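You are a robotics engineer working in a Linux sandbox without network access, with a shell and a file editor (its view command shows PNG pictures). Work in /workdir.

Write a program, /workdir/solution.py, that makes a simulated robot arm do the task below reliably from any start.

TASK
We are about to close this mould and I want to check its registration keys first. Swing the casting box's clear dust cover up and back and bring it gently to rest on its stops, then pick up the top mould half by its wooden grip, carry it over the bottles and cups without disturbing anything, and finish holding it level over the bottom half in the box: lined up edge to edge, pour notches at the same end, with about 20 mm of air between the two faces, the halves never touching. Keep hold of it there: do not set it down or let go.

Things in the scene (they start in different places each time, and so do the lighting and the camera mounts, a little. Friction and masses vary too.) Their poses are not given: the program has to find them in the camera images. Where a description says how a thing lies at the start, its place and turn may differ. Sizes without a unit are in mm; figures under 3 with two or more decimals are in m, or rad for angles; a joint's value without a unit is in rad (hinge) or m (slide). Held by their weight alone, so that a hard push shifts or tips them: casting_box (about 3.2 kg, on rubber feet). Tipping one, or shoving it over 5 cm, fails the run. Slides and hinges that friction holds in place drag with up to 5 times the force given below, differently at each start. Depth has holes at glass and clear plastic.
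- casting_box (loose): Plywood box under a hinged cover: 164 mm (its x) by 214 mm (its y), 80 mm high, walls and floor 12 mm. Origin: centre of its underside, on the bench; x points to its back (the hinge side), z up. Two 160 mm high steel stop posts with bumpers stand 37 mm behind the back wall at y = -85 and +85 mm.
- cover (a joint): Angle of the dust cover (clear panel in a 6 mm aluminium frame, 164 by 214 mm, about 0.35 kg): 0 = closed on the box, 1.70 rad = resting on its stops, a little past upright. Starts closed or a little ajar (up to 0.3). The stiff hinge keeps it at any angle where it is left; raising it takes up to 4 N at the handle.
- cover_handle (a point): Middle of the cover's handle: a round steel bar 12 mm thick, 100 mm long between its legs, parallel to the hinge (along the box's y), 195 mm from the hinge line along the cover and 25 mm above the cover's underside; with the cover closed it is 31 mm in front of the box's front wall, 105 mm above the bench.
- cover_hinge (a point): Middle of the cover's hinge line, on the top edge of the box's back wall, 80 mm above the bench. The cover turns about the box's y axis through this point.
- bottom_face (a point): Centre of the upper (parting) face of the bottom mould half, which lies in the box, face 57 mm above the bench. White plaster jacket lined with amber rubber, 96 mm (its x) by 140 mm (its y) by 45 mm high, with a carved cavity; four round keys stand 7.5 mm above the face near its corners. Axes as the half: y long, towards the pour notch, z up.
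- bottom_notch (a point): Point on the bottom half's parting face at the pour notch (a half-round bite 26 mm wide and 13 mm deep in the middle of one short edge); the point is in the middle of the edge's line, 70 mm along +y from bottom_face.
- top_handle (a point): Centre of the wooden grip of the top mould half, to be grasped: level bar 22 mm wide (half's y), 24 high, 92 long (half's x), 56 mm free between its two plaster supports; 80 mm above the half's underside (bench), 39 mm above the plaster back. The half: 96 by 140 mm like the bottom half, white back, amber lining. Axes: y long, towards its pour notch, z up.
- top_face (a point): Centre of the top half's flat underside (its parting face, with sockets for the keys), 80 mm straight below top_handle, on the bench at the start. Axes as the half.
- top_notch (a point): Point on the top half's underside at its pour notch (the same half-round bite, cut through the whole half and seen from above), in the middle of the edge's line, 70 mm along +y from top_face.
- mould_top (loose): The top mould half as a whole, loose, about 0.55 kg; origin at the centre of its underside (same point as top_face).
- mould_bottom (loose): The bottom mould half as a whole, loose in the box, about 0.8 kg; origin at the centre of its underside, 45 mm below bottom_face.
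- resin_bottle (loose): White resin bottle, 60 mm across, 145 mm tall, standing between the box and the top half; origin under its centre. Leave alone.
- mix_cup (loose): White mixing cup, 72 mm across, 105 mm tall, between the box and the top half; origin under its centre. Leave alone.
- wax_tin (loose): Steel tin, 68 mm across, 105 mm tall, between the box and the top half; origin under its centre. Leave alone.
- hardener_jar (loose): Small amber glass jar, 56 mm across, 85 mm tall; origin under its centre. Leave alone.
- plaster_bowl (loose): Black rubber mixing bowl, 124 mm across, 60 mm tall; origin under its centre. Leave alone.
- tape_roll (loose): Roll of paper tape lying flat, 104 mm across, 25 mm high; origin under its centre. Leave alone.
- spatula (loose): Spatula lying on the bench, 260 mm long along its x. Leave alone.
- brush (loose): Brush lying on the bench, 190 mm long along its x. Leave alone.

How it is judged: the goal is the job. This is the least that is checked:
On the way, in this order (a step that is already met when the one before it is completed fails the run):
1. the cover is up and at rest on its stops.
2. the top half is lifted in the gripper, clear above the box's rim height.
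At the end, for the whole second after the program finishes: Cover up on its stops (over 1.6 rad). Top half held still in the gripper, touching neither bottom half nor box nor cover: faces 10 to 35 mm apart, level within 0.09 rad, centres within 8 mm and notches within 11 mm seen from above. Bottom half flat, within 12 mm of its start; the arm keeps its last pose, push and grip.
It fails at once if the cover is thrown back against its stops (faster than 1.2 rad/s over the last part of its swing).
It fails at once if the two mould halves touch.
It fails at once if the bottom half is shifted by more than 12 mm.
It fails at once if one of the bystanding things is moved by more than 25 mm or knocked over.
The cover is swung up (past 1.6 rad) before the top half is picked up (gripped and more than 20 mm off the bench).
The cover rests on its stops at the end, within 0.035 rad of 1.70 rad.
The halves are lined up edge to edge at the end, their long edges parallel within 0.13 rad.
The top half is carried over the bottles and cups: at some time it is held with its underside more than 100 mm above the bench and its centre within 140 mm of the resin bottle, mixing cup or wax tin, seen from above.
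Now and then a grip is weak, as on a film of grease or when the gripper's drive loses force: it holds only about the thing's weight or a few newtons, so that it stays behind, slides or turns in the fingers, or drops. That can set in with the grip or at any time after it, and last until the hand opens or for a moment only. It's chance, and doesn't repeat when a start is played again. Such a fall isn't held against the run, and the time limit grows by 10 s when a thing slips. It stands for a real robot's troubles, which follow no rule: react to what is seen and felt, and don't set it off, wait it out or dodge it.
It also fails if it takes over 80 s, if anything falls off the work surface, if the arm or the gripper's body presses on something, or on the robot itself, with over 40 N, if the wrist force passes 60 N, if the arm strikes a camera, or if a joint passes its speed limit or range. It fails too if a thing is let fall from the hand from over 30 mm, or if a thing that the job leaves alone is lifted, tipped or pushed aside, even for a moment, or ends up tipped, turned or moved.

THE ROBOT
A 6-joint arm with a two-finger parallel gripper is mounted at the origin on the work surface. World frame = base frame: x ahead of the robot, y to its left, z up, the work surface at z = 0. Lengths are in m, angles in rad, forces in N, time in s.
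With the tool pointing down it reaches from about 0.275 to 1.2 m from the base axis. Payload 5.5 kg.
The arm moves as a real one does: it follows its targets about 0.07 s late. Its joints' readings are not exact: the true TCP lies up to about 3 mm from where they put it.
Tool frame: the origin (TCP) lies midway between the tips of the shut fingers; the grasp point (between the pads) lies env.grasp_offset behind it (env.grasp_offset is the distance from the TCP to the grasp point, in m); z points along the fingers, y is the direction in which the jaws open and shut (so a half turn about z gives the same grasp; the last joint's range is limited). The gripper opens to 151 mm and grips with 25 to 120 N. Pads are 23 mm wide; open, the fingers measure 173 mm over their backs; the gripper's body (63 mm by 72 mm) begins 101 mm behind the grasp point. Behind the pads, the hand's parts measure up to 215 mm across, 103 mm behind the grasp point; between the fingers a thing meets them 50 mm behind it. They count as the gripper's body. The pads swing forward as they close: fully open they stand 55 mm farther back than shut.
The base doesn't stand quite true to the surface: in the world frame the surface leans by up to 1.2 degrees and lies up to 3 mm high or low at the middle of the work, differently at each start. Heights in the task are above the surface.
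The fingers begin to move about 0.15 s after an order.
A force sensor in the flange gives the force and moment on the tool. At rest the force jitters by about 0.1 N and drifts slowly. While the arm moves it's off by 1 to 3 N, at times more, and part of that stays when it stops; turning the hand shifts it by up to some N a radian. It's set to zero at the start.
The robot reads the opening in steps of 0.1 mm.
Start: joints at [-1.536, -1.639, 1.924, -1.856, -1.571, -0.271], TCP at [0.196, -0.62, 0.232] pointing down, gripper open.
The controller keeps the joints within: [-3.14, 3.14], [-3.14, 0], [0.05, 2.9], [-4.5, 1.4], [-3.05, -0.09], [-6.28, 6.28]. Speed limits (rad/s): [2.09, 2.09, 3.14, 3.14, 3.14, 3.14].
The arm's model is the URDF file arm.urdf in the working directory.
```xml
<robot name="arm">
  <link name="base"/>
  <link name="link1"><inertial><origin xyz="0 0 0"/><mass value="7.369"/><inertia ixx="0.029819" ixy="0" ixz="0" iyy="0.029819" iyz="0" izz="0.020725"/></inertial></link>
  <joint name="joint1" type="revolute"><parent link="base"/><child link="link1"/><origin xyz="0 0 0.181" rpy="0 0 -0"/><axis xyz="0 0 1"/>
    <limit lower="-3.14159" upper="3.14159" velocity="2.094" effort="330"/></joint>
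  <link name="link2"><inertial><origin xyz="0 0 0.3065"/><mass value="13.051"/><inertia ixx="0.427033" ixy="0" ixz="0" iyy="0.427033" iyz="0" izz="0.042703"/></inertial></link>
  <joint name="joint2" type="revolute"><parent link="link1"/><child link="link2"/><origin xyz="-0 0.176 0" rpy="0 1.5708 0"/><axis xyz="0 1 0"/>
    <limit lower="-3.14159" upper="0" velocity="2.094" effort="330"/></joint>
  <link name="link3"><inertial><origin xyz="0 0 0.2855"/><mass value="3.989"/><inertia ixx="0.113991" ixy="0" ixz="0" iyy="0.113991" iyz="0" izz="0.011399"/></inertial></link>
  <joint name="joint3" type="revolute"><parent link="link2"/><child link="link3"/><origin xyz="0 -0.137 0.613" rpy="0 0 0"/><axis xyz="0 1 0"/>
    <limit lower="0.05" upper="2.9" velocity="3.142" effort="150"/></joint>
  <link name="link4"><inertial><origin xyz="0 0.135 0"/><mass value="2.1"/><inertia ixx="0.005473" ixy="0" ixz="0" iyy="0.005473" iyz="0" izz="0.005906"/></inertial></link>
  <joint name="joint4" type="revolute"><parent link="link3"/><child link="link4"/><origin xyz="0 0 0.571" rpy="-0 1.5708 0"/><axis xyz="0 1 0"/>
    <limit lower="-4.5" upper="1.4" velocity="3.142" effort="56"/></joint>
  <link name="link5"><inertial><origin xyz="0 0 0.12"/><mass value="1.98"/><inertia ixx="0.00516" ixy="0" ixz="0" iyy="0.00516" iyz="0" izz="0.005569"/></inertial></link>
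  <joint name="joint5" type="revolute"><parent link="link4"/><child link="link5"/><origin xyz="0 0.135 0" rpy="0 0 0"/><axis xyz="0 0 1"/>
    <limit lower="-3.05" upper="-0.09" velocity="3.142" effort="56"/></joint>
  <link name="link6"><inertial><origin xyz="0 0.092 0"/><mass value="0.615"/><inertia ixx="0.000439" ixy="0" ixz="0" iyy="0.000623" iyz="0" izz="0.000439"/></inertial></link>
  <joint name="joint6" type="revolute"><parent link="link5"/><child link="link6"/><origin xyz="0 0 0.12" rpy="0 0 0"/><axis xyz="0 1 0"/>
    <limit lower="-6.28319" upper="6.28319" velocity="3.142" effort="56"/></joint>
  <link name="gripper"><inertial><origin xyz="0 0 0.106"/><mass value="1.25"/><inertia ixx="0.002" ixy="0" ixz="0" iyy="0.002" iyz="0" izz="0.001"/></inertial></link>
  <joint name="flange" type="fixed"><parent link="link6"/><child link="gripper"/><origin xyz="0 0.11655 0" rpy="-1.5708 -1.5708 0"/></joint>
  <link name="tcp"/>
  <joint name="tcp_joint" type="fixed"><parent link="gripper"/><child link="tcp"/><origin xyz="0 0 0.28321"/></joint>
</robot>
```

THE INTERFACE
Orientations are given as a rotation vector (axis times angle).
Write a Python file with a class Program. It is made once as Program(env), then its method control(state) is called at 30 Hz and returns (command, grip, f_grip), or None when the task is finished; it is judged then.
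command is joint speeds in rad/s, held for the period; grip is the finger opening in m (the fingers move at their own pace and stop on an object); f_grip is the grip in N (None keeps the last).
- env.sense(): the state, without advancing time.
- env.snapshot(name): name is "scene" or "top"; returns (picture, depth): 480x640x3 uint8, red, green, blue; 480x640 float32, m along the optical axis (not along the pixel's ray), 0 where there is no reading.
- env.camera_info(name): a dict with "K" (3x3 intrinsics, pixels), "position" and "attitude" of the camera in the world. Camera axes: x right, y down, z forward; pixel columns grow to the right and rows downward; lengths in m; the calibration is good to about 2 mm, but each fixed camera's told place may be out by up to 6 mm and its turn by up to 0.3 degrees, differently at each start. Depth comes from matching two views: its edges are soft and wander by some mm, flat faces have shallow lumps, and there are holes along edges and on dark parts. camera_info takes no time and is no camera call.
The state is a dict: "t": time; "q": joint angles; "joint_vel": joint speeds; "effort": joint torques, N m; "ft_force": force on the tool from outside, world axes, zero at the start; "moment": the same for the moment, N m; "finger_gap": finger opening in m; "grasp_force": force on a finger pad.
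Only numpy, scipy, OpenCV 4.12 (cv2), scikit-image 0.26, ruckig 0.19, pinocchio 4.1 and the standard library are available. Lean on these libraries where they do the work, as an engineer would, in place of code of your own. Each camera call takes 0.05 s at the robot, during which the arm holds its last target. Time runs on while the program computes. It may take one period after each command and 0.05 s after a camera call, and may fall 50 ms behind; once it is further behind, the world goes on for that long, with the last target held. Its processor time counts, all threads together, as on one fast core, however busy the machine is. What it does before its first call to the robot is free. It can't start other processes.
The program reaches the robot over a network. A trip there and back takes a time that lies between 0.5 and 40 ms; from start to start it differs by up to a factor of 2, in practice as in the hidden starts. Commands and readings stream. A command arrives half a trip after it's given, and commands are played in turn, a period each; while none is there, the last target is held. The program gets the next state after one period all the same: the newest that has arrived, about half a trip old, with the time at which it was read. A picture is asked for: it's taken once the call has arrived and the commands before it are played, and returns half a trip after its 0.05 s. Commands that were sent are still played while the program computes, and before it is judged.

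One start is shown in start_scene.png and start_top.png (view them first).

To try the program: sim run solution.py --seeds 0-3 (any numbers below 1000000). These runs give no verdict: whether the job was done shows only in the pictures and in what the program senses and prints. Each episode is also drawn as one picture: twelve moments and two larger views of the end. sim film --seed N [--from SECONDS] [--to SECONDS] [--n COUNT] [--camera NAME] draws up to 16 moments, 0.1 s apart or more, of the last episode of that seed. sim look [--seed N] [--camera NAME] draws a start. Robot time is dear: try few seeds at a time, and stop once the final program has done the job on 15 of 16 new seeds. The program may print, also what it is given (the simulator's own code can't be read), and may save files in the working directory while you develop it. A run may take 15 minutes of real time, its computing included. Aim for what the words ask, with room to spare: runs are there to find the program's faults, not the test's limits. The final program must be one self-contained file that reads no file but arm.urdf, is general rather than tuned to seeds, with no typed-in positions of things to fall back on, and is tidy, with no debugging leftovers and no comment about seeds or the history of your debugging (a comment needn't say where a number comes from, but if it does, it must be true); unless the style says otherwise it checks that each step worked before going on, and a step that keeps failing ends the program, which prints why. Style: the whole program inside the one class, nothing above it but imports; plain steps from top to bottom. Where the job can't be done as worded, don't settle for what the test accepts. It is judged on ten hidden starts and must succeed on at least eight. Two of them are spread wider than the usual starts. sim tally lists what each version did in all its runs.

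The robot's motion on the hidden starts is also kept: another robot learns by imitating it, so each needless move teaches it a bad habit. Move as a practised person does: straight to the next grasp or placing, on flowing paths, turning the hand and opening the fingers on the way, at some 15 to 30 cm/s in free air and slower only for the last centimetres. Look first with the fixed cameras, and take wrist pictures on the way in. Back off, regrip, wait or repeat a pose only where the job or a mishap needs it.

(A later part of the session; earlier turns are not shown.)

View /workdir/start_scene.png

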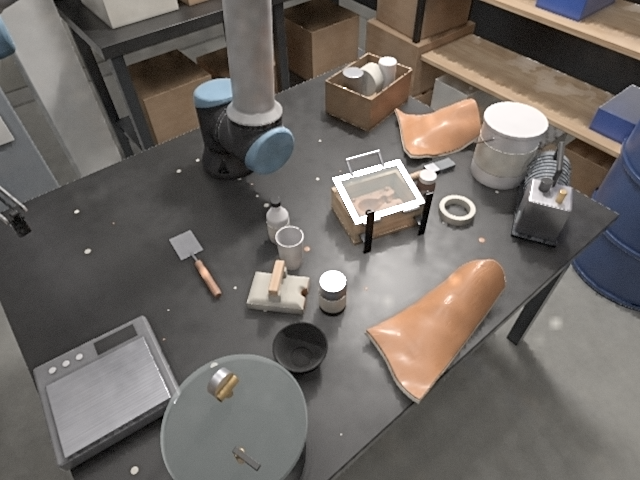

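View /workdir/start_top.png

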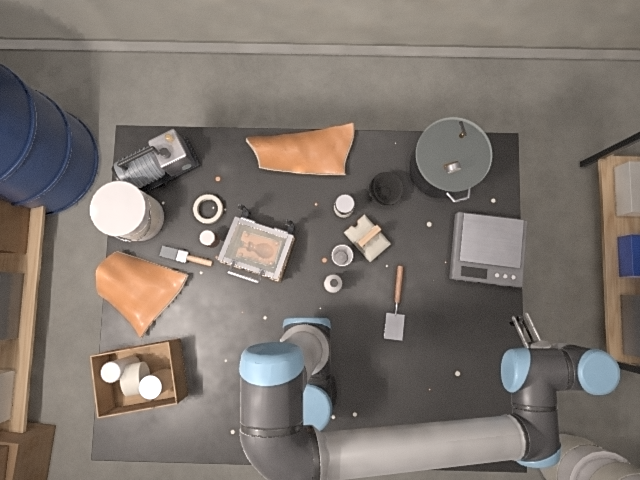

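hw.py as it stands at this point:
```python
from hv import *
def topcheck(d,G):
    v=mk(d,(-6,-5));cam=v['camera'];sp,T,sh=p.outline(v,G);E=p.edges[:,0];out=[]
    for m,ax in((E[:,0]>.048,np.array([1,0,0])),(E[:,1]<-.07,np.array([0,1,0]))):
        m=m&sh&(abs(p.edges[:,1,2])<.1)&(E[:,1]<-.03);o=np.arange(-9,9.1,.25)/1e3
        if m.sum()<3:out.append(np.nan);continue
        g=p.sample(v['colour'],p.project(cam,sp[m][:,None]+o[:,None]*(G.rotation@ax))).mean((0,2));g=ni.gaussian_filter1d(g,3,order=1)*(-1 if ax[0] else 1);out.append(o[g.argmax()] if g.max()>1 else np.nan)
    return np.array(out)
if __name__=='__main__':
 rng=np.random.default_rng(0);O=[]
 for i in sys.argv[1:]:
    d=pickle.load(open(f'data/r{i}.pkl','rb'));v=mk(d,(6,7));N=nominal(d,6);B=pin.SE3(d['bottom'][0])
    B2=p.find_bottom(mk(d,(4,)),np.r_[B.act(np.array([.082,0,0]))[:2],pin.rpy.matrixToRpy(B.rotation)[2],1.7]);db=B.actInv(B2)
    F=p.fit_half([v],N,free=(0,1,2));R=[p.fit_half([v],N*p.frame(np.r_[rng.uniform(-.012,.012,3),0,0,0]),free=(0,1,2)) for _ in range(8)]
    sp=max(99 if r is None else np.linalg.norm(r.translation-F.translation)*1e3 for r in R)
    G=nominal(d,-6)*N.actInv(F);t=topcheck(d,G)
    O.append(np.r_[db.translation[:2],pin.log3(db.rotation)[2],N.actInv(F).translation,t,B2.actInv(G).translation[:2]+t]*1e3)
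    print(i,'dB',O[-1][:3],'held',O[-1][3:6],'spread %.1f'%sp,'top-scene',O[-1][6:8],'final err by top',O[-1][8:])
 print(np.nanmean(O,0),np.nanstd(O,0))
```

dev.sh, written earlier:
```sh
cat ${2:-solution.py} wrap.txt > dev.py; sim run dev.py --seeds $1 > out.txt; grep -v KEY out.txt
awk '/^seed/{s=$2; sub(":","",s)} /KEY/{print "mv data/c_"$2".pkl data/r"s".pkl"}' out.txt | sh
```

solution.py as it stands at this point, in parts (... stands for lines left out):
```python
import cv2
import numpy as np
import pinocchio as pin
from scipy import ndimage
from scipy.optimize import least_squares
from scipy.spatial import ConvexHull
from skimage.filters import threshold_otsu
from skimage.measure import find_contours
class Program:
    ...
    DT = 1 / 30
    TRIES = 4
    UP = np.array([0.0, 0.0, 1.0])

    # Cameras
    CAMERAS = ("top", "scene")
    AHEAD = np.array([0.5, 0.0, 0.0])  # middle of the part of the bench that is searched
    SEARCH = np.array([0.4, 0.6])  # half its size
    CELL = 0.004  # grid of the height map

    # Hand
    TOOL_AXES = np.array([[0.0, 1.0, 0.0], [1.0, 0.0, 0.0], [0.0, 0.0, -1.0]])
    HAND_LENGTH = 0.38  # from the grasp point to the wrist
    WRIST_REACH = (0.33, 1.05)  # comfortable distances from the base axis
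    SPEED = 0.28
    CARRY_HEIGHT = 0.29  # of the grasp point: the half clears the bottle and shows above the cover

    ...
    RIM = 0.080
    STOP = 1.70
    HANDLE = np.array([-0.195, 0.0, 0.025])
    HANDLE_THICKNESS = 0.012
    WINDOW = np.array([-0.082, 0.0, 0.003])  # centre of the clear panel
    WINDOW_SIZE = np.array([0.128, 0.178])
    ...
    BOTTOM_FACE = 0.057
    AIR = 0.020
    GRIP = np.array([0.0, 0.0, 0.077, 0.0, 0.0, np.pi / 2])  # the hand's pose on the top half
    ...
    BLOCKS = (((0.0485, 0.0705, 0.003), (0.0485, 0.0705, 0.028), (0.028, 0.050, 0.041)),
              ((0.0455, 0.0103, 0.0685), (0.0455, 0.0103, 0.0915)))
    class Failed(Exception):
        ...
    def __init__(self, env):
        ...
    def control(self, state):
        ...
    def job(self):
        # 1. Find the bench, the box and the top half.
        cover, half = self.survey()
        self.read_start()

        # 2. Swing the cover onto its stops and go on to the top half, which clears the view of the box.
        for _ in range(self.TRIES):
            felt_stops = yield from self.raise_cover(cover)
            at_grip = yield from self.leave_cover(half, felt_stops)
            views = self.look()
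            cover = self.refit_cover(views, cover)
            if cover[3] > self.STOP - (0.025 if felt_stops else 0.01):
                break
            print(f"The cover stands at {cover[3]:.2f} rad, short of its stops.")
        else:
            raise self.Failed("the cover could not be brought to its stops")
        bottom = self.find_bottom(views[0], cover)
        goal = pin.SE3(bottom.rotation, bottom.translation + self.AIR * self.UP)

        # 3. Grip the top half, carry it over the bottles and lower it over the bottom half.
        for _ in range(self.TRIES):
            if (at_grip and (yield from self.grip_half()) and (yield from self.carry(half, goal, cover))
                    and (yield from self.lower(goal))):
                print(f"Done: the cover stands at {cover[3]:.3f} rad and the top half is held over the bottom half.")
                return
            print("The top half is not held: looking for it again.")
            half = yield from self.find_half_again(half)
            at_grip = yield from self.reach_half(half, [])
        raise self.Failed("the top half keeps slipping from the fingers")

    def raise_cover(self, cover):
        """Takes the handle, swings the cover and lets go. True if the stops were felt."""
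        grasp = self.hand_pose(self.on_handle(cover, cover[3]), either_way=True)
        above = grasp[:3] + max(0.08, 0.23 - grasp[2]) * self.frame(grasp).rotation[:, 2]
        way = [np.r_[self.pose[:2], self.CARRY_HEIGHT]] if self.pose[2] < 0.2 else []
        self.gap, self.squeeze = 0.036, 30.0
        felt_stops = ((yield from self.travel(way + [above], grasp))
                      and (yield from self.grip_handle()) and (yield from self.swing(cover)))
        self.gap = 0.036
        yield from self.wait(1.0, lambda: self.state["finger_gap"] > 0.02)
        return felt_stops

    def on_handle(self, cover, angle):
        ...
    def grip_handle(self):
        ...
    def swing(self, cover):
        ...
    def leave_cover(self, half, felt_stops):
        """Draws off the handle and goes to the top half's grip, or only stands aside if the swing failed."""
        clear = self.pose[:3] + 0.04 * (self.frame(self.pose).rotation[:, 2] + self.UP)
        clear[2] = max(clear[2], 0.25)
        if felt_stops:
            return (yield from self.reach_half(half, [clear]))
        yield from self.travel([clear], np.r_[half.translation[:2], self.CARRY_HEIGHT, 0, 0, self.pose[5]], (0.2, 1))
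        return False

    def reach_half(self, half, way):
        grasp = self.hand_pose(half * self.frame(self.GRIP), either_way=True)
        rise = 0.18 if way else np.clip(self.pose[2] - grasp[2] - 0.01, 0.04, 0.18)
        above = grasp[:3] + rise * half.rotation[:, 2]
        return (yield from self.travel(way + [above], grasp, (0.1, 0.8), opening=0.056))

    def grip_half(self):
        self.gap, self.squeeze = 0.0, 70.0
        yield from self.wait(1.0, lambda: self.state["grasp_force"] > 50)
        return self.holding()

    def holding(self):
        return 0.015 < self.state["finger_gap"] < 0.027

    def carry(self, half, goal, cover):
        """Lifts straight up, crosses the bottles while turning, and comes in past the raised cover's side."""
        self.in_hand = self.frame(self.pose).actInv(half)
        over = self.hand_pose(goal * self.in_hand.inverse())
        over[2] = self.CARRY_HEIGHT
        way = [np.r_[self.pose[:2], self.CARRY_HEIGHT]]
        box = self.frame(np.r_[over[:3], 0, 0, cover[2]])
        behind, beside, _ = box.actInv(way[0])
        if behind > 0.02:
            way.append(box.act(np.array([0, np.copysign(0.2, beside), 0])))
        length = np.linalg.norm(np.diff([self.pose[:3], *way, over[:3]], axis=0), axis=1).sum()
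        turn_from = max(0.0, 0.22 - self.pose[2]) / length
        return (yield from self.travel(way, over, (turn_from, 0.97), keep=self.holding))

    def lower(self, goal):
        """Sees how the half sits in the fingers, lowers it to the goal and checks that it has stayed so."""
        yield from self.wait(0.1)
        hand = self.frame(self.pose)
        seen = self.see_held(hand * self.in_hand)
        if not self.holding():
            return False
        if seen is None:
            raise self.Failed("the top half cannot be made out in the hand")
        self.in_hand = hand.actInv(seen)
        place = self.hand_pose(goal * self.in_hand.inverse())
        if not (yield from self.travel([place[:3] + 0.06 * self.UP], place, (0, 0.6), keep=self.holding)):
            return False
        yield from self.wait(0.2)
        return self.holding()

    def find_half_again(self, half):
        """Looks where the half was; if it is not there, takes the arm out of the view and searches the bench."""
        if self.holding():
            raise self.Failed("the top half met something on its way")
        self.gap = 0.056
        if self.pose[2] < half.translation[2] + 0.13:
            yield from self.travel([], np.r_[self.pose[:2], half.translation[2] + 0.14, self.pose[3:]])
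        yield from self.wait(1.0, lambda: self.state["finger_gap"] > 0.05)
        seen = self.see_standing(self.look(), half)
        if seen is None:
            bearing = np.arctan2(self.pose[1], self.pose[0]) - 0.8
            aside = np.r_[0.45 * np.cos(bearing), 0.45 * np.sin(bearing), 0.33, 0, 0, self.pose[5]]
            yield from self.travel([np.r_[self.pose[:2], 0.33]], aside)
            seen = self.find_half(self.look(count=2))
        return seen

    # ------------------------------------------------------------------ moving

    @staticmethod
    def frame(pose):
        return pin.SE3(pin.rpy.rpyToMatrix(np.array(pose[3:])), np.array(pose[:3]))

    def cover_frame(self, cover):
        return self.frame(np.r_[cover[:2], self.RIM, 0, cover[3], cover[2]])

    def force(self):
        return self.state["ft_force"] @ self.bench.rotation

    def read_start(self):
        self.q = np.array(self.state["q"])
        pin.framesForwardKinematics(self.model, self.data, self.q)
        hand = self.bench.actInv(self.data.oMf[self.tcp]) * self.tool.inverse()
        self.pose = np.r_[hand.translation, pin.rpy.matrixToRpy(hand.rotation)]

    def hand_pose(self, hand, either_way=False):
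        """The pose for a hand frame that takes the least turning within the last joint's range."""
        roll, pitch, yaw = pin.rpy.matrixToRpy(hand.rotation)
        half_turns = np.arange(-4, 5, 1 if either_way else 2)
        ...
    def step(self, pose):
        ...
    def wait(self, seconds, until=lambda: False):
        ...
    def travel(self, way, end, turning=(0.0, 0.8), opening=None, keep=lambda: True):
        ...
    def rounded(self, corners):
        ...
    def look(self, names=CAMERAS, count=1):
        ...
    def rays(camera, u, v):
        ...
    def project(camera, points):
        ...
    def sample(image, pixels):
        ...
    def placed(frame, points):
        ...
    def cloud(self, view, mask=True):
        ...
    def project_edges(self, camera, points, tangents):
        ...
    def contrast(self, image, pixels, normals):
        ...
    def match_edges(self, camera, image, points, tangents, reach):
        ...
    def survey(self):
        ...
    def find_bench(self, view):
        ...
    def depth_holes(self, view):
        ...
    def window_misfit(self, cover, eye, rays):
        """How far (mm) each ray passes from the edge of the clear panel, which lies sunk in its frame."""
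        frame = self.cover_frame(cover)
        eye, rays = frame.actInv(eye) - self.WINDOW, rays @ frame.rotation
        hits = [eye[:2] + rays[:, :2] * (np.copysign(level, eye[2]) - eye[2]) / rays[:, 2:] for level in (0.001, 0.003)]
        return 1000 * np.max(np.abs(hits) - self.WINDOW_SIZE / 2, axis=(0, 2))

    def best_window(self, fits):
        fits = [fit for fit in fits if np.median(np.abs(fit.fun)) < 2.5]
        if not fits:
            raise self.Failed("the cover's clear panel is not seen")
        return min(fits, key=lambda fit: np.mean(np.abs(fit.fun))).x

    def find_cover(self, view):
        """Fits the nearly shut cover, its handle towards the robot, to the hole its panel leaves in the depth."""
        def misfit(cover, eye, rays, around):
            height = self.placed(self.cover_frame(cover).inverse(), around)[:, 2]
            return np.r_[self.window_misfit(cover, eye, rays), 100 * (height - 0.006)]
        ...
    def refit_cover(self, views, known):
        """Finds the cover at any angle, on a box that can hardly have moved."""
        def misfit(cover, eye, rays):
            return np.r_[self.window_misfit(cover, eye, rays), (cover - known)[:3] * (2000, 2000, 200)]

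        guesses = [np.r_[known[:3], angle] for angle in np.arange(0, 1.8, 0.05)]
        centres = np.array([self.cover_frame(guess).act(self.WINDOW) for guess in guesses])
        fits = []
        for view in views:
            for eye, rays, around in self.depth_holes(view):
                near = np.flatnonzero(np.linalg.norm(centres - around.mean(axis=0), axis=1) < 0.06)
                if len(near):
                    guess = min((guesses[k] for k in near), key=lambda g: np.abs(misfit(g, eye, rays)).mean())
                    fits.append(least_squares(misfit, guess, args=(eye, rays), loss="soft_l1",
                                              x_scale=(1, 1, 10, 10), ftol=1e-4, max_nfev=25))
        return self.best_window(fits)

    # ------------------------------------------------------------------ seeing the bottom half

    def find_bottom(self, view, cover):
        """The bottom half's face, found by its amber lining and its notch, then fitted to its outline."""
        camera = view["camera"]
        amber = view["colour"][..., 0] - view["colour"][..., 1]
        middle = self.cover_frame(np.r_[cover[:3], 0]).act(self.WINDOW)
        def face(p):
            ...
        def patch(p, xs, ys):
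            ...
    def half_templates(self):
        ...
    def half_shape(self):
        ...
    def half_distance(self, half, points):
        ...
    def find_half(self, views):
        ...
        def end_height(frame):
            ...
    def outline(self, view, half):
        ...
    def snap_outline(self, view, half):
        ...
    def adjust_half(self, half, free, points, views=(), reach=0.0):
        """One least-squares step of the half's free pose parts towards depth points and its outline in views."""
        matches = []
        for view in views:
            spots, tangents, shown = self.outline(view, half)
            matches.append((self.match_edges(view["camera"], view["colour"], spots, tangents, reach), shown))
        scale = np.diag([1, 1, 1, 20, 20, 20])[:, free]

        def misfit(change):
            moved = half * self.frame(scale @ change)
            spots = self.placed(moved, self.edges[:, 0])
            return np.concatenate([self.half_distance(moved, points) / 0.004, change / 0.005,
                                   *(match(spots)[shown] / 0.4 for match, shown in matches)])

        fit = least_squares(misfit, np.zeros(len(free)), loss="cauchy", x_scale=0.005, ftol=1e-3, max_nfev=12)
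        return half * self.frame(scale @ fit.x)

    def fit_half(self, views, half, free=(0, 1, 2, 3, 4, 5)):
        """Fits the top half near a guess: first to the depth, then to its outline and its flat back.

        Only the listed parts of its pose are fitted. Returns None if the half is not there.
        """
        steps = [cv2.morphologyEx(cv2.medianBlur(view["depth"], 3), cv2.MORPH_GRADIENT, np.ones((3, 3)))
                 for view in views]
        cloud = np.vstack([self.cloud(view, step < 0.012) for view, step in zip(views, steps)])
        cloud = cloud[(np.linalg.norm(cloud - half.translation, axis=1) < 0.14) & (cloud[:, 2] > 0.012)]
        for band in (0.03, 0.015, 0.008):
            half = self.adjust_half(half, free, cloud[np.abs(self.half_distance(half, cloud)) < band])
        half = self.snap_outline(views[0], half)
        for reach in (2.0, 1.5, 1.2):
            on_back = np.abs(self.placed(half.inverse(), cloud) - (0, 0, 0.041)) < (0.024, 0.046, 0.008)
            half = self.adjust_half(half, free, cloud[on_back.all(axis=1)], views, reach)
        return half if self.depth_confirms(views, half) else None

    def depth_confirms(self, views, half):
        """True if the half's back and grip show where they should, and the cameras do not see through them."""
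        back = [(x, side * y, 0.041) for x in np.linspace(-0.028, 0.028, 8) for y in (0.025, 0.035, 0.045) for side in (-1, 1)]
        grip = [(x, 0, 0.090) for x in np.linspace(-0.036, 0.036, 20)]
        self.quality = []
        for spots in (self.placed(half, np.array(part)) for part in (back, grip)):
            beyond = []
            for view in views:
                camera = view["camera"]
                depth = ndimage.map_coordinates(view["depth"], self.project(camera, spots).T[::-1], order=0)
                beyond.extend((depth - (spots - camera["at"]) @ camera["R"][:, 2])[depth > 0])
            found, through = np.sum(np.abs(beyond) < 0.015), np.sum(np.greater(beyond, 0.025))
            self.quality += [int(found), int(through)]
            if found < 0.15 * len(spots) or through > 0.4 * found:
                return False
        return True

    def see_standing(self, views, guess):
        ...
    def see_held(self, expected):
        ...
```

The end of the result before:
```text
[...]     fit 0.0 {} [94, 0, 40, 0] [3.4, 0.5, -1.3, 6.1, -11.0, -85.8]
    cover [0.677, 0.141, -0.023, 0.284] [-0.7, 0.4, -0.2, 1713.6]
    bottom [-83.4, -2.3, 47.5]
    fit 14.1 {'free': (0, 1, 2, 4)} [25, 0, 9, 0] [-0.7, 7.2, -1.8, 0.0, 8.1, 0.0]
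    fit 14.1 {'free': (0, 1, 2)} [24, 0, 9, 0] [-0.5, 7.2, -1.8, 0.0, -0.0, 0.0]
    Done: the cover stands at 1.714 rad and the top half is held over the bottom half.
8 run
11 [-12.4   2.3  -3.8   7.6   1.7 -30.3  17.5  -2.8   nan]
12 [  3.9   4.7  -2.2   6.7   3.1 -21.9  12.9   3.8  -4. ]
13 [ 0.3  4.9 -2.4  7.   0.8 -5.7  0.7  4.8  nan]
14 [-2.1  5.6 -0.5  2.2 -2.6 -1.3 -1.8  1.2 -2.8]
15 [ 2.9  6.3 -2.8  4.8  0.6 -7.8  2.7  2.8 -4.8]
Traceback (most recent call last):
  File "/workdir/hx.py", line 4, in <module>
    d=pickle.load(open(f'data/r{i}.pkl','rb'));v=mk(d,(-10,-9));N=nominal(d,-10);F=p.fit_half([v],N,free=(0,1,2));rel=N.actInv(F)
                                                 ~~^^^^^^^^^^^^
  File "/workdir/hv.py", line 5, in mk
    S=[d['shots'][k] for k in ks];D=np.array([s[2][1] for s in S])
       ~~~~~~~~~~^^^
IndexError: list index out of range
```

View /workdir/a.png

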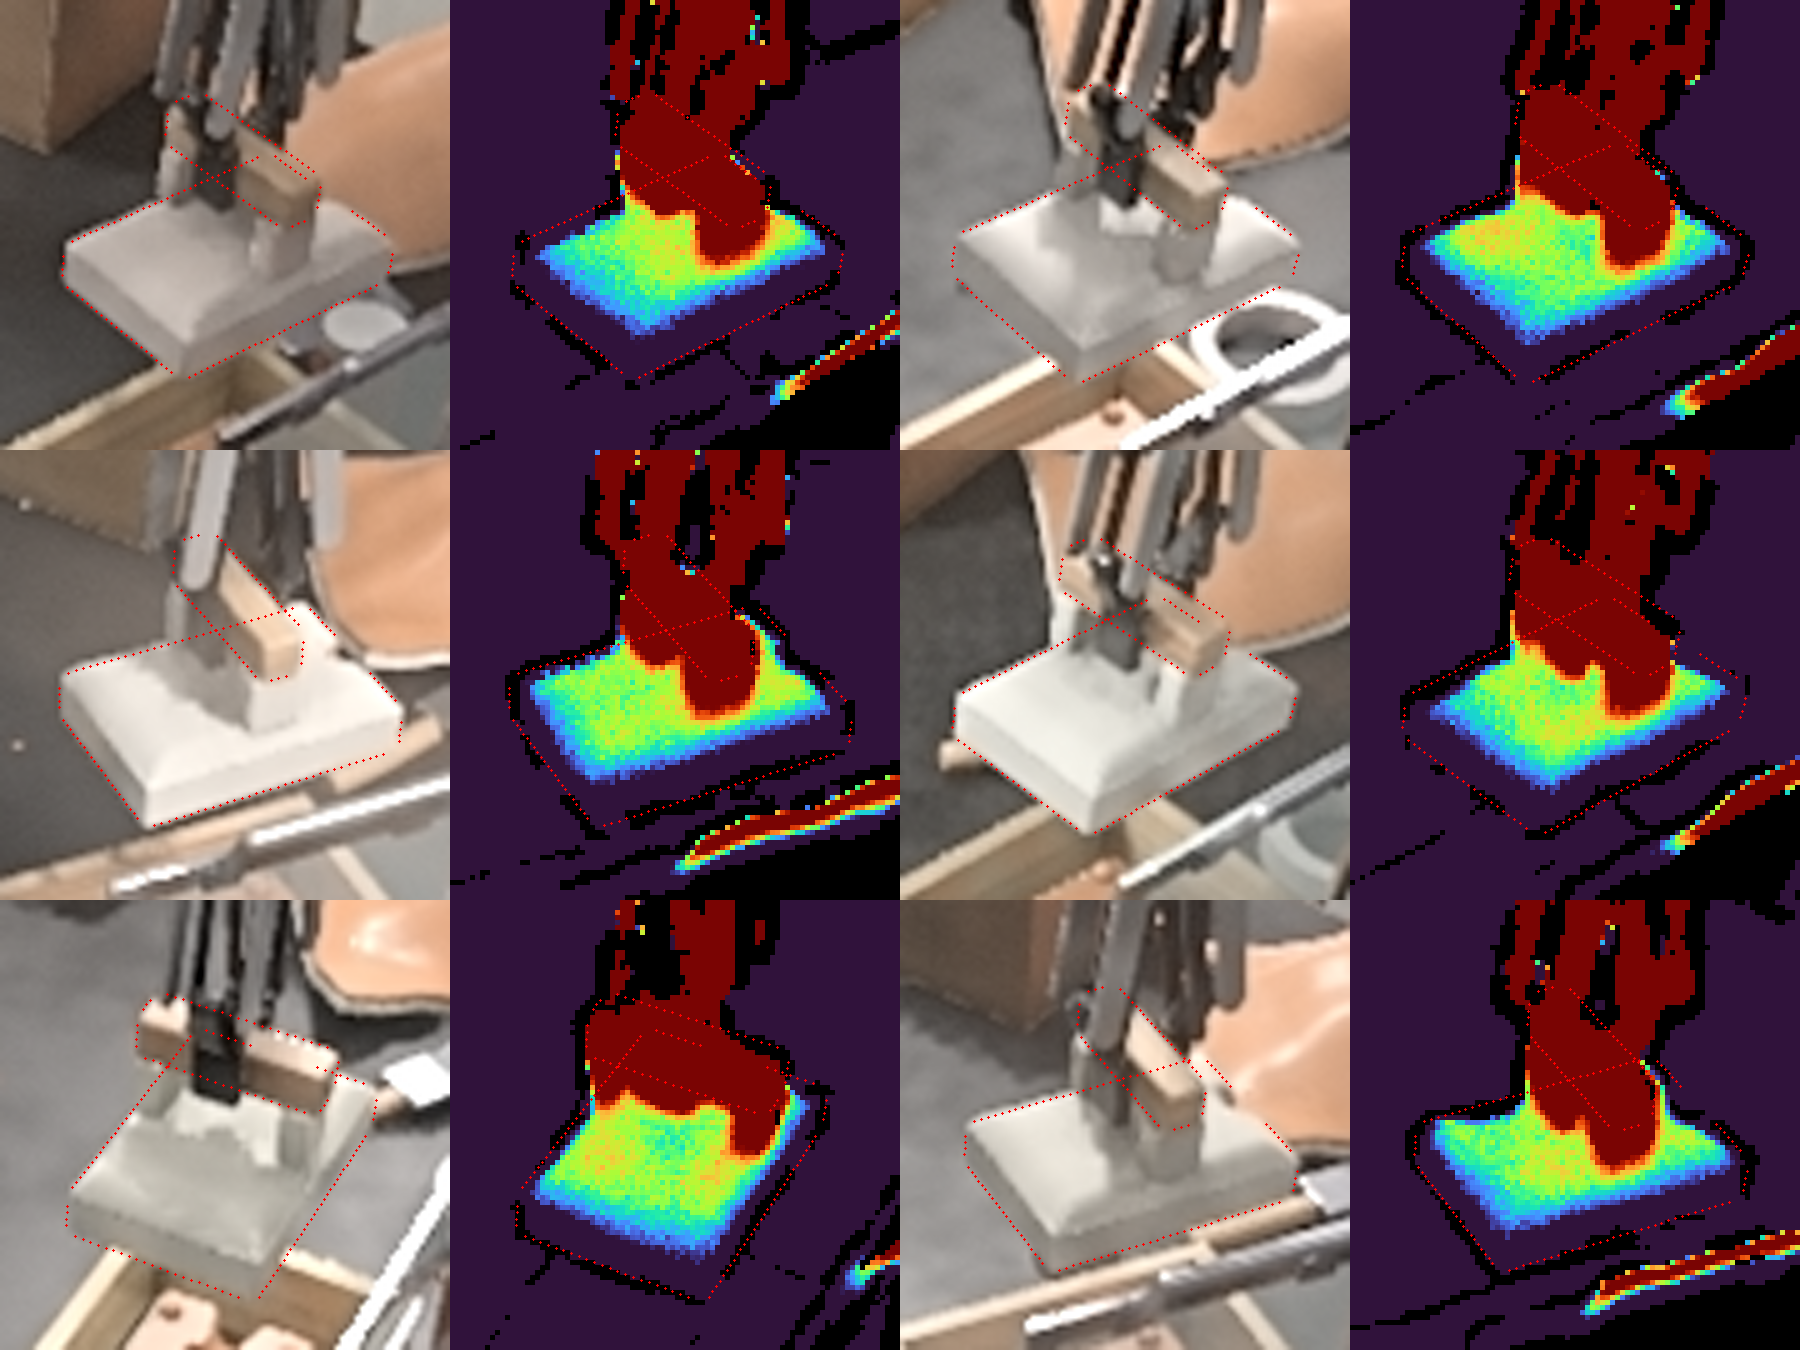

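```bash
cd /workdir; cat > hx.py <<'E'
from hw import *
O=[];T=[]
for i in sys.argv[1:]:
    d=pickle.load(open(f'data/r{i}.pkl','rb'));v=mk(d,(-10,-9));N=nominal(d,-10);F=p.fit_half([v],N,free=(0,1,2));rel=N.actInv(F)
    G=nominal(d,-2)*rel;t,s=mk(d,(-2,)),mk(d,(-1,));g=np.mgrid[-8:9,-8:9,-8:9].reshape(3,-1).T/1e3;sc=0
    for w in(t,s):
        sp,tg,sh=p.outline(w,G);px,nr=p.project_edges(w['camera'],sp,tg);sc=sc+np.tanh(p.contrast(w['colour'],p.project(w['camera'],sp[sh][:,None]+g),nr[sh])/60).mean(0)
    D=g[sc.argmax()];A=pin.SE3(G.rotation,G.translation+D)
    d['shots']=d['shots'][:-2]
    O.append(np.r_[rel.translation,D,N.rotation[:2,:2]@topcheck(d,nominal(d,-6)*rel)]*1e3);print(i,O[-1]);T.append(np.hstack([draw(w,X,40,4)[:,:320] for w,X in((v,F),(t,G),(s,G))]))
print(np.nanmean(O,0),np.nanstd(O,0));T.append(T[0]*0)
cv2.imwrite('b.png',np.vstack([np.hstack(T[i:i+2]) for i in range(0,8,2)]))
E
export OMP_NUM_THREADS=1 OPENBLAS_NUM_THREADS=1; rm b.png; python hx.py 11 12 13 14 15 17 18
```

View /workdir/b.png

```text
11 [-12.4   2.3  -3.8   3.    0.    4.    nan   nan]
12 [ 3.9  4.7 -2.2  2.   0.   6.   2.8 -4.7]
13 [ 0.3  4.9 -2.4  5.  -1.   6.   nan  nan]
14 [-2.1  5.6 -0.5  1.  -2.   6.   1.9 -2.4]
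15 [ 2.9  6.3 -2.8  3.  -1.   7.   3.4 -4.3]
17 [-0.9  6.1 -1.   6.  -4.   8.   1.8 -2.9]
18 [-0.5  7.2 -1.8  3.   1.   4.   nan  nan]
[-1.3  5.3 -2.1  3.3 -1.   5.9  2.5 -3.6] [5.  1.5 1.  1.6 1.5 1.4 0.7 1. ]
```

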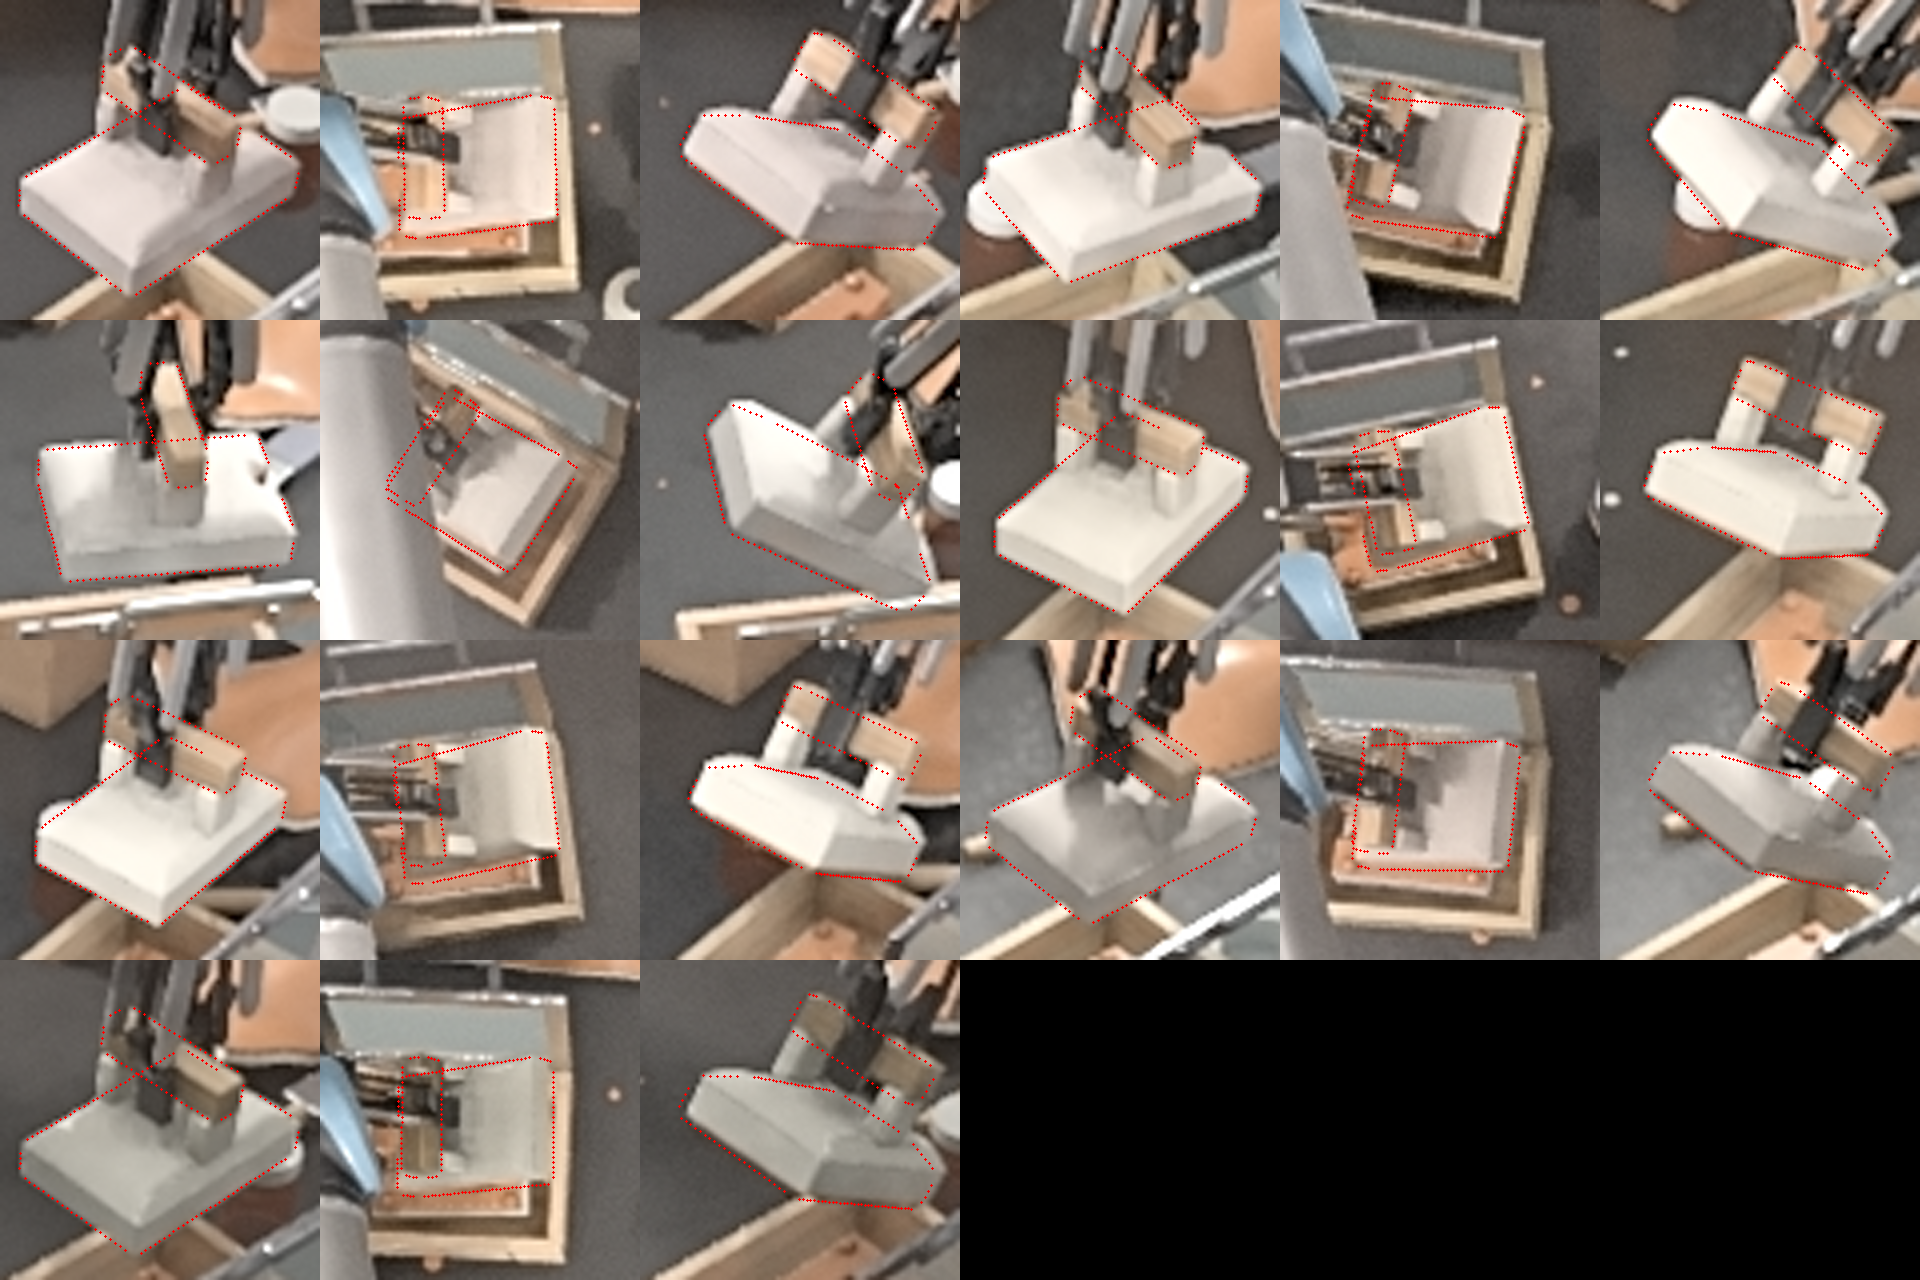

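```bash
cd /workdir; python - <<'E'
s=open('solution.py').read()
def rep(a,b,new):
    global s
    i=s.index(a);j=s.index(b,i) if b else len(s);s=s[:i]+new+s[j:]
s=s.replace("    CELL = 0.004  # grid of the height map\n","    CELL = 0.004  # grid of the height map\n    HELD_DEPTH_BIAS = 0.005  # the scene camera reads the half in mid-air this much too far away\n")
rep("        # 3. Grip the top half","    def raise_cover",'''        # 3. Grip the top half, carry it over the bottles and lower it over the bottom half.
        for _ in range(self.TRIES):
            if (at_grip and (yield from self.grip_half(half)) and (yield from self.carry(goal, cover))
                    and (yield from self.lower(goal))):
                print(f"Done: the cover is up at {cover[3]:.2f} rad and the top half is held over the bottom half.")
                return
            print("The top half is not held firmly: taking it again.")
            if self.holding():
                yield from self.put_back(cover)
            half = yield from self.find_half_again(half)
            at_grip = yield from self.return_to_half(half)
        raise self.Failed("the top half could not be held firmly")

''')
rep("        if felt_stops:\n            return (yield from self.reach_half","    # ------------------------------------------------------------------ moving",'''        if felt_stops:
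            grasp = self.on_grip(half)
            return (yield from self.travel([clear, grasp[:3] + 0.18 * self.UP], grasp, (0.1, 0.8), opening=0.056))
        aside = np.r_[half.translation[:2], self.CARRY_HEIGHT, 0, 0, self.pose[5]]
        yield from self.travel([clear], aside, (0.2, 1))
        return False

    def on_grip(self, half):
        return self.hand_pose(half * self.frame(self.GRIP), either_way=True)

    def grip_half(self, half):
        self.picked_at, self.in_hand = self.pose, self.frame(self.pose).actInv(half)
        self.gap, self.squeeze = 0.0, 70.0
        yield from self.wait(0.8, lambda: self.state["grasp_force"] > 50)
        return self.holding_firmly()

    def holding(self):
        return 0.015 < self.state["finger_gap"] < 0.027

    def holding_firmly(self):
        return self.holding() and self.state["grasp_force"] > 20

    def carry(self, goal, cover):
        over = self.hand_pose(goal * self.in_hand.inverse())
        over[2] = self.CARRY_HEIGHT
        return (yield from self.transfer(over, cover, self.holding_firmly))

    def transfer(self, end, cover, keep):
        """Lifts the half straight up and crosses the bottles while turning it, keeping clear of the raised cover."""
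        way = [np.r_[pose[:2], self.CARRY_HEIGHT] for pose in (self.pose, end)]
        middle = self.cover_frame(np.r_[cover[:3], 0]).act(self.WINDOW)
        box = self.frame(np.r_[middle[:2], self.CARRY_HEIGHT, 0, 0, cover[2]])
        near, far = sorted((box.actInv(point) for point in way), key=np.linalg.norm)
        if far[0] > 0.02 and np.linalg.norm(near) < 0.2:
            way.insert(1, box.act(np.array([0, np.copysign(0.2, far[1]), 0])))
        length = np.linalg.norm(np.diff(self.rounded([self.pose[:3], *way, end[:3]]), axis=0), axis=1).sum()
        rising, sinking = (max(0.0, self.CARRY_HEIGHT - 0.07 - pose[2]) / length for pose in (self.pose, end))
        return (yield from self.travel(way, end, (rising, 0.97 - sinking), keep=keep))

    def lower(self, goal):
        """Sees how the half sits in the fingers, lowers it to the goal and checks that it has not slid."""
        yield from self.wait(0.1)
        hand = self.frame(self.pose)
        expected = hand * self.in_hand
        seen = self.see_held(expected)
        if seen is None or seen.translation[2] < expected.translation[2] - 0.012 or seen.rotation[2, 2] < np.cos(0.3):
            return False
        place = self.hand_pose(goal * seen.inverse() * hand)
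        if not (yield from self.travel([place[:3] + 0.06 * self.UP], place, (0, 0.6), keep=self.holding_firmly)):
            return False
        yield from self.wait(0.1)
        return self.see_sag(goal) < 0.006 and self.holding_firmly()

    def put_back(self, cover):
        """Returns the half to where it stood, feeling for the bench since it may hang lower than it did."""
        above = self.picked_at + np.r_[0.03 * self.UP, 0, 0, 0]
        if np.linalg.norm(self.pose[:2] - above[:2]) > 0.01:
            yield from self.transfer(above, cover, self.holding)
        elif self.pose[2] > above[2]:
            yield from self.travel([], above, (0, 0.3), keep=self.holding)
        load = []
        while self.holding() and self.pose[2] > self.picked_at[2]:
            load.append(self.force()[2])
            if load[-1] > min(np.median(load) + 4, 8):
                break
            yield self.step(self.pose - np.r_[0.02 * self.DT * self.UP, 0, 0, 0])

    def find_half_again(self, half):
        """Looks where the half was; if it is not there, takes the arm out of the view and searches the bench."""
        self.gap = 0.056
        yield from self.wait(1.0, lambda: self.state["finger_gap"] > 0.05)
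        seen = self.see_standing(self.look(["scene", "top"]), half)
        if seen is not None and np.linalg.norm(pin.log3(half.actInv(seen).rotation)) < 0.5:
            return seen
        bearing = np.arctan2(self.pose[1], self.pose[0]) - 0.8
        aside = np.r_[0.45 * np.cos(bearing), 0.45 * np.sin(bearing), 0.33, 0, 0, self.pose[5]]
        yield from self.travel([np.r_[self.pose[:2], aside[2]]], aside)
        return self.find_half(self.look(count=2))

    def return_to_half(self, half):
        grasp = self.on_grip(half)
        if np.linalg.norm(grasp[:2] - self.pose[:2]) < 0.012 and np.abs(grasp - self.pose)[3:].max() < 0.2:
            return (yield from self.travel([], grasp, (0, 1)))
        above = grasp[:3] + 0.12 * half.rotation[:, 2]
        return (yield from self.travel([np.r_[self.pose[:2], max(self.pose[2], above[2])], above], grasp, (0.2, 0.7)))

''')
s=s.replace('''    def best_window(self, fits):
        fits = [fit for fit in fits if np.median(np.abs(fit.fun)) < 2.5]
        if not fits:
            raise self.Failed("the cover's clear panel is not seen")
        return min(fits, key=lambda fit: np.mean(np.abs(fit.fun))).x
''','''    def best_window(self, *groups):
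        """The best cover from the first group of fits that has a good one."""
        for fits in groups:
            good = [fit for fit in fits if np.median(np.abs(fit.fun)) < 2.5]
            if good:
                return min(good, key=lambda fit: np.mean(np.abs(fit.fun))).x
        raise self.Failed("the cover's clear panel is not seen")
''')
rep("        fits = []\n        for view in views:\n            for eye","    # ------------------------------------------------------------------ seeing the bottom",'''
        def fits(view):
            for eye, rays, around in self.depth_holes(view):
                near = np.flatnonzero(np.linalg.norm(centres - around.mean(axis=0), axis=1) < 0.06)
                if len(near):
                    guess = min((guesses[k] for k in near), key=lambda g: np.abs(misfit(g, eye, rays)).mean())
                    yield least_squares(misfit, guess, args=(eye, rays), loss="soft_l1",
                                        x_scale=(1, 1, 10, 10), ftol=1e-4, max_nfev=25)

        return self.best_window(*map(fits, views))

''')
rep("    def depth_confirms",None,'''    def depth_confirms(self, views, spots):
        """True if there is a surface at some of the spots, and the cameras see through few of them."""
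        beyond = []
        for view in views:
            camera = view["camera"]
            depth = ndimage.map_coordinates(view["depth"], self.project(camera, spots).T[::-1], order=0)
            beyond.extend((depth - (spots - camera["at"]) @ camera["R"][:, 2])[depth > 0])
        found, through = np.sum(np.abs(beyond) < 0.015), np.sum(np.greater(beyond, 0.025))
        return found > 0.15 * len(spots) and through < 0.2 * found

    def see_standing(self, views, guess):
        """The half where it stands, grip up: flat on the bench, unless it clearly rests on something."""
        seen = self.fit_half(views, guess)
        grip = np.linspace((-0.036, 0, 0.09), (0.036, 0, 0.09), 20)
        if seen is None or seen.rotation[2, 2] < np.cos(0.6) or not self.depth_confirms(views, self.placed(seen, grip)):
            return None
        if seen.translation[2] > 0.006 or seen.rotation[2, 2] < np.cos(0.08):
            return seen
        return self.frame(np.r_[seen.translation[:2], 0, 0, 0, pin.rpy.matrixToRpy(seen.rotation)[2]])

    def see_held(self, expected):
        """The half in the fingers. The flat pads let it slide, and turn only about the line between them."""
        view, = self.look(["scene"], 2)
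        view["depth"][view["depth"] > 0] -= self.HELD_DEPTH_BIAS
        seen = self.fit_half([view], expected, free=(0, 1, 2, 4))
        if seen is not None and np.linalg.norm(pin.log3(expected.actInv(seen).rotation)) > 0.055:
            return seen
        return self.fit_half([view], expected, free=(0, 1, 2))

    def see_sag(self, expected):
        """How far below its expected place the held half's outline shows, partly through the clear cover."""
        view, = self.look(["scene"])
        spots, tangents, shown = self.outline(view, expected)
        _, normals = self.project_edges(view["camera"], spots, tangents)
        sags = np.arange(-0.004, 0.018, 0.001)
        pixels = self.project(view["camera"], spots[:, None] - np.outer(sags, self.UP))
        return sags[np.tanh(self.contrast(view["colour"], pixels, normals) / 20)[shown].sum(axis=0).argmax()]
''')
s=s.replace("        return half if self.depth_confirms(views, half) else None\n","""        back = [(x, y, 0.041) for x in np.linspace(-0.028, 0.028, 8) for y in (-0.045, -0.035, -0.025, 0.025, 0.035, 0.045)]
        return half if self.depth_confirms(views, self.placed(half, np.array(back))) else None
""")
open('solution.py','w').write(s)
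E
cat > hy.py <<'E'
from hw import *
rng=np.random.default_rng(0)
for i in range(3,19):
    d=pickle.load(open(f'data/r{i}.pkl','rb'));N=nominal(d,6);p.look=lambda *a:[mk(d,(6,7))];F=p.see_held(N);rel=N.actInv(F);o=[]
    for dz,dp in((.01,0),(.025,0),(0,.1),(0,-.1),(.008,.3),(.008,-.3)):
        S=p.see_held(N*p.frame(np.r_[0,0,.077+dz,0,dp,0])*p.frame(np.r_[0,0,-.077,0,0,0]));o.append('none' if S is None else '%.0f/%.0f'%(np.linalg.norm(F.actInv(S).translation)*1e3,pin.log3(F.actInv(S).rotation)[1]*1e3))
    sg=[]
    if i!=16:
        G=nominal(d,10)*rel;p.look=lambda *a:[mk(d,(10,))];sg=[p.see_sag(G*p.frame(np.r_[0,0,z,0,0,0])) for z in(0,.008,.014)]
    print(i,rel.translation*1e3,o,np.array(sg)*1e3)
E
export OMP_NUM_THREADS=1 OPENBLAS_NUM_THREADS=1; python hy.py
```

```text
3 [ 3.1 -0.6  1. ] ['0/0', 'none', '0/9', '0/11', '0/11', '0/11'] [ 1.  9. 15.]
4 [0.6 0.  2.3] ['0/0', 'none', '1/15', '0/12', '1/14', '1/14'] [ 0.  8. 14.]
5 [ 2.  -1.9 -0.7] ['0/0', 'none', '0/19', '0/21', '0/21', '0/21'] [ 0.  8. 15.]
6 [ 3.6 -0.8 -1.1] ['0/0', 'none', '0/-12', '0/-13', '0/-12', '0/-12'] [ 0.  8. 14.]
7 [1.2 1.9 1.7] ['0/0', 'none', '1/27', '1/28', '1/27', '1/28'] [ 0.  8. 14.]
8 [ 3.3 -0.8 -0.7] ['0/0', 'none', '0/13', '1/13', '0/13', '1/14'] [-1.  7. 13.]
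9 [ 6.9 -0.3  0.1] ['0/0', 'none', '0/2', '0/5', '0/3', '0/3'] [-1.  9. 15.]
10 [-0.8  5.7  2.5] ['0/0', 'none', '1/31', '1/31', '1/32', '1/30'] [ 1.  9. 15.]
11 [-10.1  -0.4  -0.6] ['0/0', 'none', '0/1', '0/0', '0/2', '0/2'] [ 0.  9. 15.]
12 [6.6 2.3 1. ] ['0/0', 'none', '0/10', '0/9', '0/11', '0/10'] [ 2.  9. 16.]
13 [3.6 3.8 0.7] ['0/0', 'none', '1/33', '2/35', '1/33', '2/33'] [-1.  6. 13.]
14 [-0.3  2.5  2.6] ['0/0', 'none', '0/-11', '0/-12', '0/-12', '0/-10'] [ 0.  8. 14.]
15 [4.7 3.2 0.2] ['0/0', 'none', '0/6', '0/6', '0/6', '0/6'] [ 0.  8. 14.]
16 [ 2.3 -2.7 -1. ] ['0/0', 'none', '0/13', '1/13', '0/12', '1/13'] []
17 [1.6 3.2 2.1] ['0/0', 'none', '0/-1', '0/1', '0/-1', '0/-1'] [-2.  6. 12.]
18 [1.7 4.4 1.3] ['0/0', 'none', '0/3', '0/4', '0/3', '0/5'] [ 0.  8. 15.]
```

```bash
cd /workdir; cp wrap0.txt wrap.txt; sed -i 's/k,s.quality,/k,/' wrap.txt; cat > fault.txt <<'E'


B0 = Program
class Program(B0):
    n=0; off=False
    def control(s, st):
        g=s.steps; names=[]
        while g is not None and hasattr(g,'gi_code'): names.append(g.gi_code.co_name); g=g.gi_yieldfrom
        where,a,b={'A':('swing',16,24),'B':('carry',0,13),'C':('carry',20,30),'F':('carry',42,52),'D':('carry',45,9999),'E':('x',0,0)}[FAULT]
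        if where in names or s.n: s.n+=1
        on=a<s.n<=b and not s.off
        if on and FAULT=='D':
            st=dict(st,grasp_force=4.); s.off=s.gap>.03; on=False
        elif a<s.n<=b+5 and FAULT in 'BCF': st=dict(st,grasp_force=67.,finger_gap=.02)
        c=B0.control(s,st)
        return (c[0],.026,c[2]) if on and c else c
    def see_sag(s,e):
        r=B0.see_sag(s,e); print('sag',r)
        if FAULT=='E' and not s.off: s.off=True; return .01
        return r
E
cat > fault.sh <<'E'
(cat solution.py fault.txt; echo "FAULT='$1'") > f.py; echo "== $1"; sh dev.sh $2 f.py | grep -v -e printed -e "1 run"
E
sh fault.sh A 20; sh fault.sh B 21; sh fault.sh C 22; sh fault.sh D 23; sh fault.sh E 13
```

```text
== A
seed 20: ran (26.89 s, 0.5 s of it while the program computed)
  peaks (forces smoothed over 0.04 s; joint_speed as a share of its limit): {'wrist_N': 39.33, 'joint_speed': 0.41}
    fit 0.0 {} [-2.1, -1.9, -0.8, 10.1, 27.6, -16.3]
    cover [0.677, 0.181, -0.067, 0.07] [12.4, -0.2, 4.5, 678.0]
    The cover stands at 0.68 rad, short of its stops.
    cover [0.689, 0.181, -0.062, 0.678] [-1.4, 0.3, 4.0, 1714.9]
    bottom [-86.2, -4.5, -25.7]
    fit 22.8 {'free': (0, 1, 2, 4)} [-8.8, -4.4, -1.0, 0.0, 19.1, 0.0]
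    fit 22.8 {'free': (0, 1, 2)} [-8.4, -4.3, -0.9, 0.0, -0.0, 0.0]
    sag 0.0
    Done: the cover is up at 1.71 rad and the top half is held over the bottom half.
seed 20 drawn, picture: /workdir/pics/film_42_20.png
== B
seed 21: ran (20.3 s, 0.27 s of it while the program computed)
  peaks (forces smoothed over 0.04 s; joint_speed as a share of its limit): {'wrist_N': 15.4, 'joint_speed': 0.63}
    fit 0.0 {} [0.5, 2.2, -1.2, -14.6, 14.9, -25.1]
    cover [0.591, 0.035, -0.367, 0.294] [-1.1, 0.9, -0.2, 1714.8]
    bottom [-80.5, 4.5, -38.5]
    The top half is not held firmly: taking it again.
    fit 12.0 {} [0.3, 3.3, -0.9, 7.3, 8.6, 6.2]
    fit 16.2 {'free': (0, 1, 2, 4)} [-5.2, 5.6, 4.0, 0.0, 42.3, 0.0]
    fit 16.2 {'free': (0, 1, 2)} [-3.4, 5.8, 3.8, 0.0, -0.0, 0.0]
    sag 0.005000000000000001
    Done: the cover is up at 1.71 rad and the top half is held over the bottom half.
seed 21 drawn, picture: /workdir/pics/film_43_21.png
== C
seed 22: ran (25.46 s, 0.53 s of it while the program computed)
  peaks (forces smoothed over 0.04 s; joint_speed as a share of its limit): {'wrist_N': 16.0, 'joint_speed': 0.5}
    fit 0.0 {} [0.8, 0.2, -0.5, -2.1, -21.7, 23.1]
    cover [0.651, 0.127, 0.081, 0.017] [3.3, 0.2, 1.0, 1679.8]
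    bottom [-87.9, 4.9, 28.0]
    The top half is not held firmly: taking it again.
    fit 13.5 {} [-13.8, 10.4, -0.6, 11.8, 11.3, 641.6]
    fit 15.8 {} [-1.1, 2.9, -0.3, 20.8, 8.6, -36.4]
    fit 21.4 {'free': (0, 1, 2, 4)} [0.4, 2.8, 0.1, 0.0, 4.3, 0.0]
    fit 21.4 {'free': (0, 1, 2)} [0.6, 2.7, 0.1, 0.0, -0.0, 0.0]
    sag -0.001
    Done: the cover is up at 1.68 rad and the top half is held over the bottom half.
seed 22 drawn, picture: /workdir/pics/film_44_22.png
== D
seed 23: ran (24.76 s, 0.17 s of it while the program computed)
  peaks (forces smoothed over 0.04 s; joint_speed as a share of its limit): {'wrist_N': 24.74, 'joint_speed': 0.35}
    fit 0.0 {} [0.3, 5.8, 0.3, 19.2, 10.8, 58.8]
    cover [0.688, 0.04, -0.194, 0.28] [-1.0, 0.4, 2.9, 1711.6]
    bottom [-78.2, -2.0, 44.9]
    The top half is not held firmly: taking it again.
    fit 16.9 {} [0.0, 0.4, -0.2, -19.4, -7.8, -2.8]
    fit 20.8 {'free': (0, 1, 2, 4)} [-0.4, -2.1, 1.0, 0.0, 8.0, 0.0]
    fit 20.8 {'free': (0, 1, 2)} [-0.2, -2.0, 1.0, 0.0, -0.0, 0.0]
    sag 0.0
    Done: the cover is up at 1.71 rad and the top half is held over the bottom half.
seed 23 drawn, picture: /workdir/pics/film_45_23.png
== E
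seed 13: ran (29.16 s, 0.28 s of it while the program computed)
  peaks (forces smoothed over 0.04 s; joint_speed as a share of its limit): {'wrist_N': 22.64, 'joint_speed': 0.35}
    fit 0.0 {} [-1.3, 0.9, -0.4, 7.8, 3.2, 37.4]
    cover [0.657, 0.106, -0.537, 0.274] [-0.8, 0.9, 3.6, 1713.1]
    bottom [-84.9, 3.6, -50.6]
    fit 14.6 {'free': (0, 1, 2, 4)} [2.3, 3.8, 0.9, 0.0, 30.9, 0.0]
    fit 14.6 {'free': (0, 1, 2)} [3.6, 3.8, 0.8, 0.0, -0.0, 0.0]
    sag -0.002
    The top half is not held firmly: taking it again.
    fit 21.2 {} [-0.2, -0.3, 0.1, -16.1, 2.5, -3.8]
    fit 25.2 {'free': (0, 1, 2, 4)} [2.3, 3.7, 0.9, 0.0, 32.4, 0.0]
    fit 25.2 {'free': (0, 1, 2)} [3.5, 3.8, 0.8, 0.0, -0.0, 0.0]
    sag -0.002
    Done: the cover is up at 1.71 rad and the top half is held over the bottom half.
seed 13 drawn, picture: /workdir/pics/film_46_13.png
```

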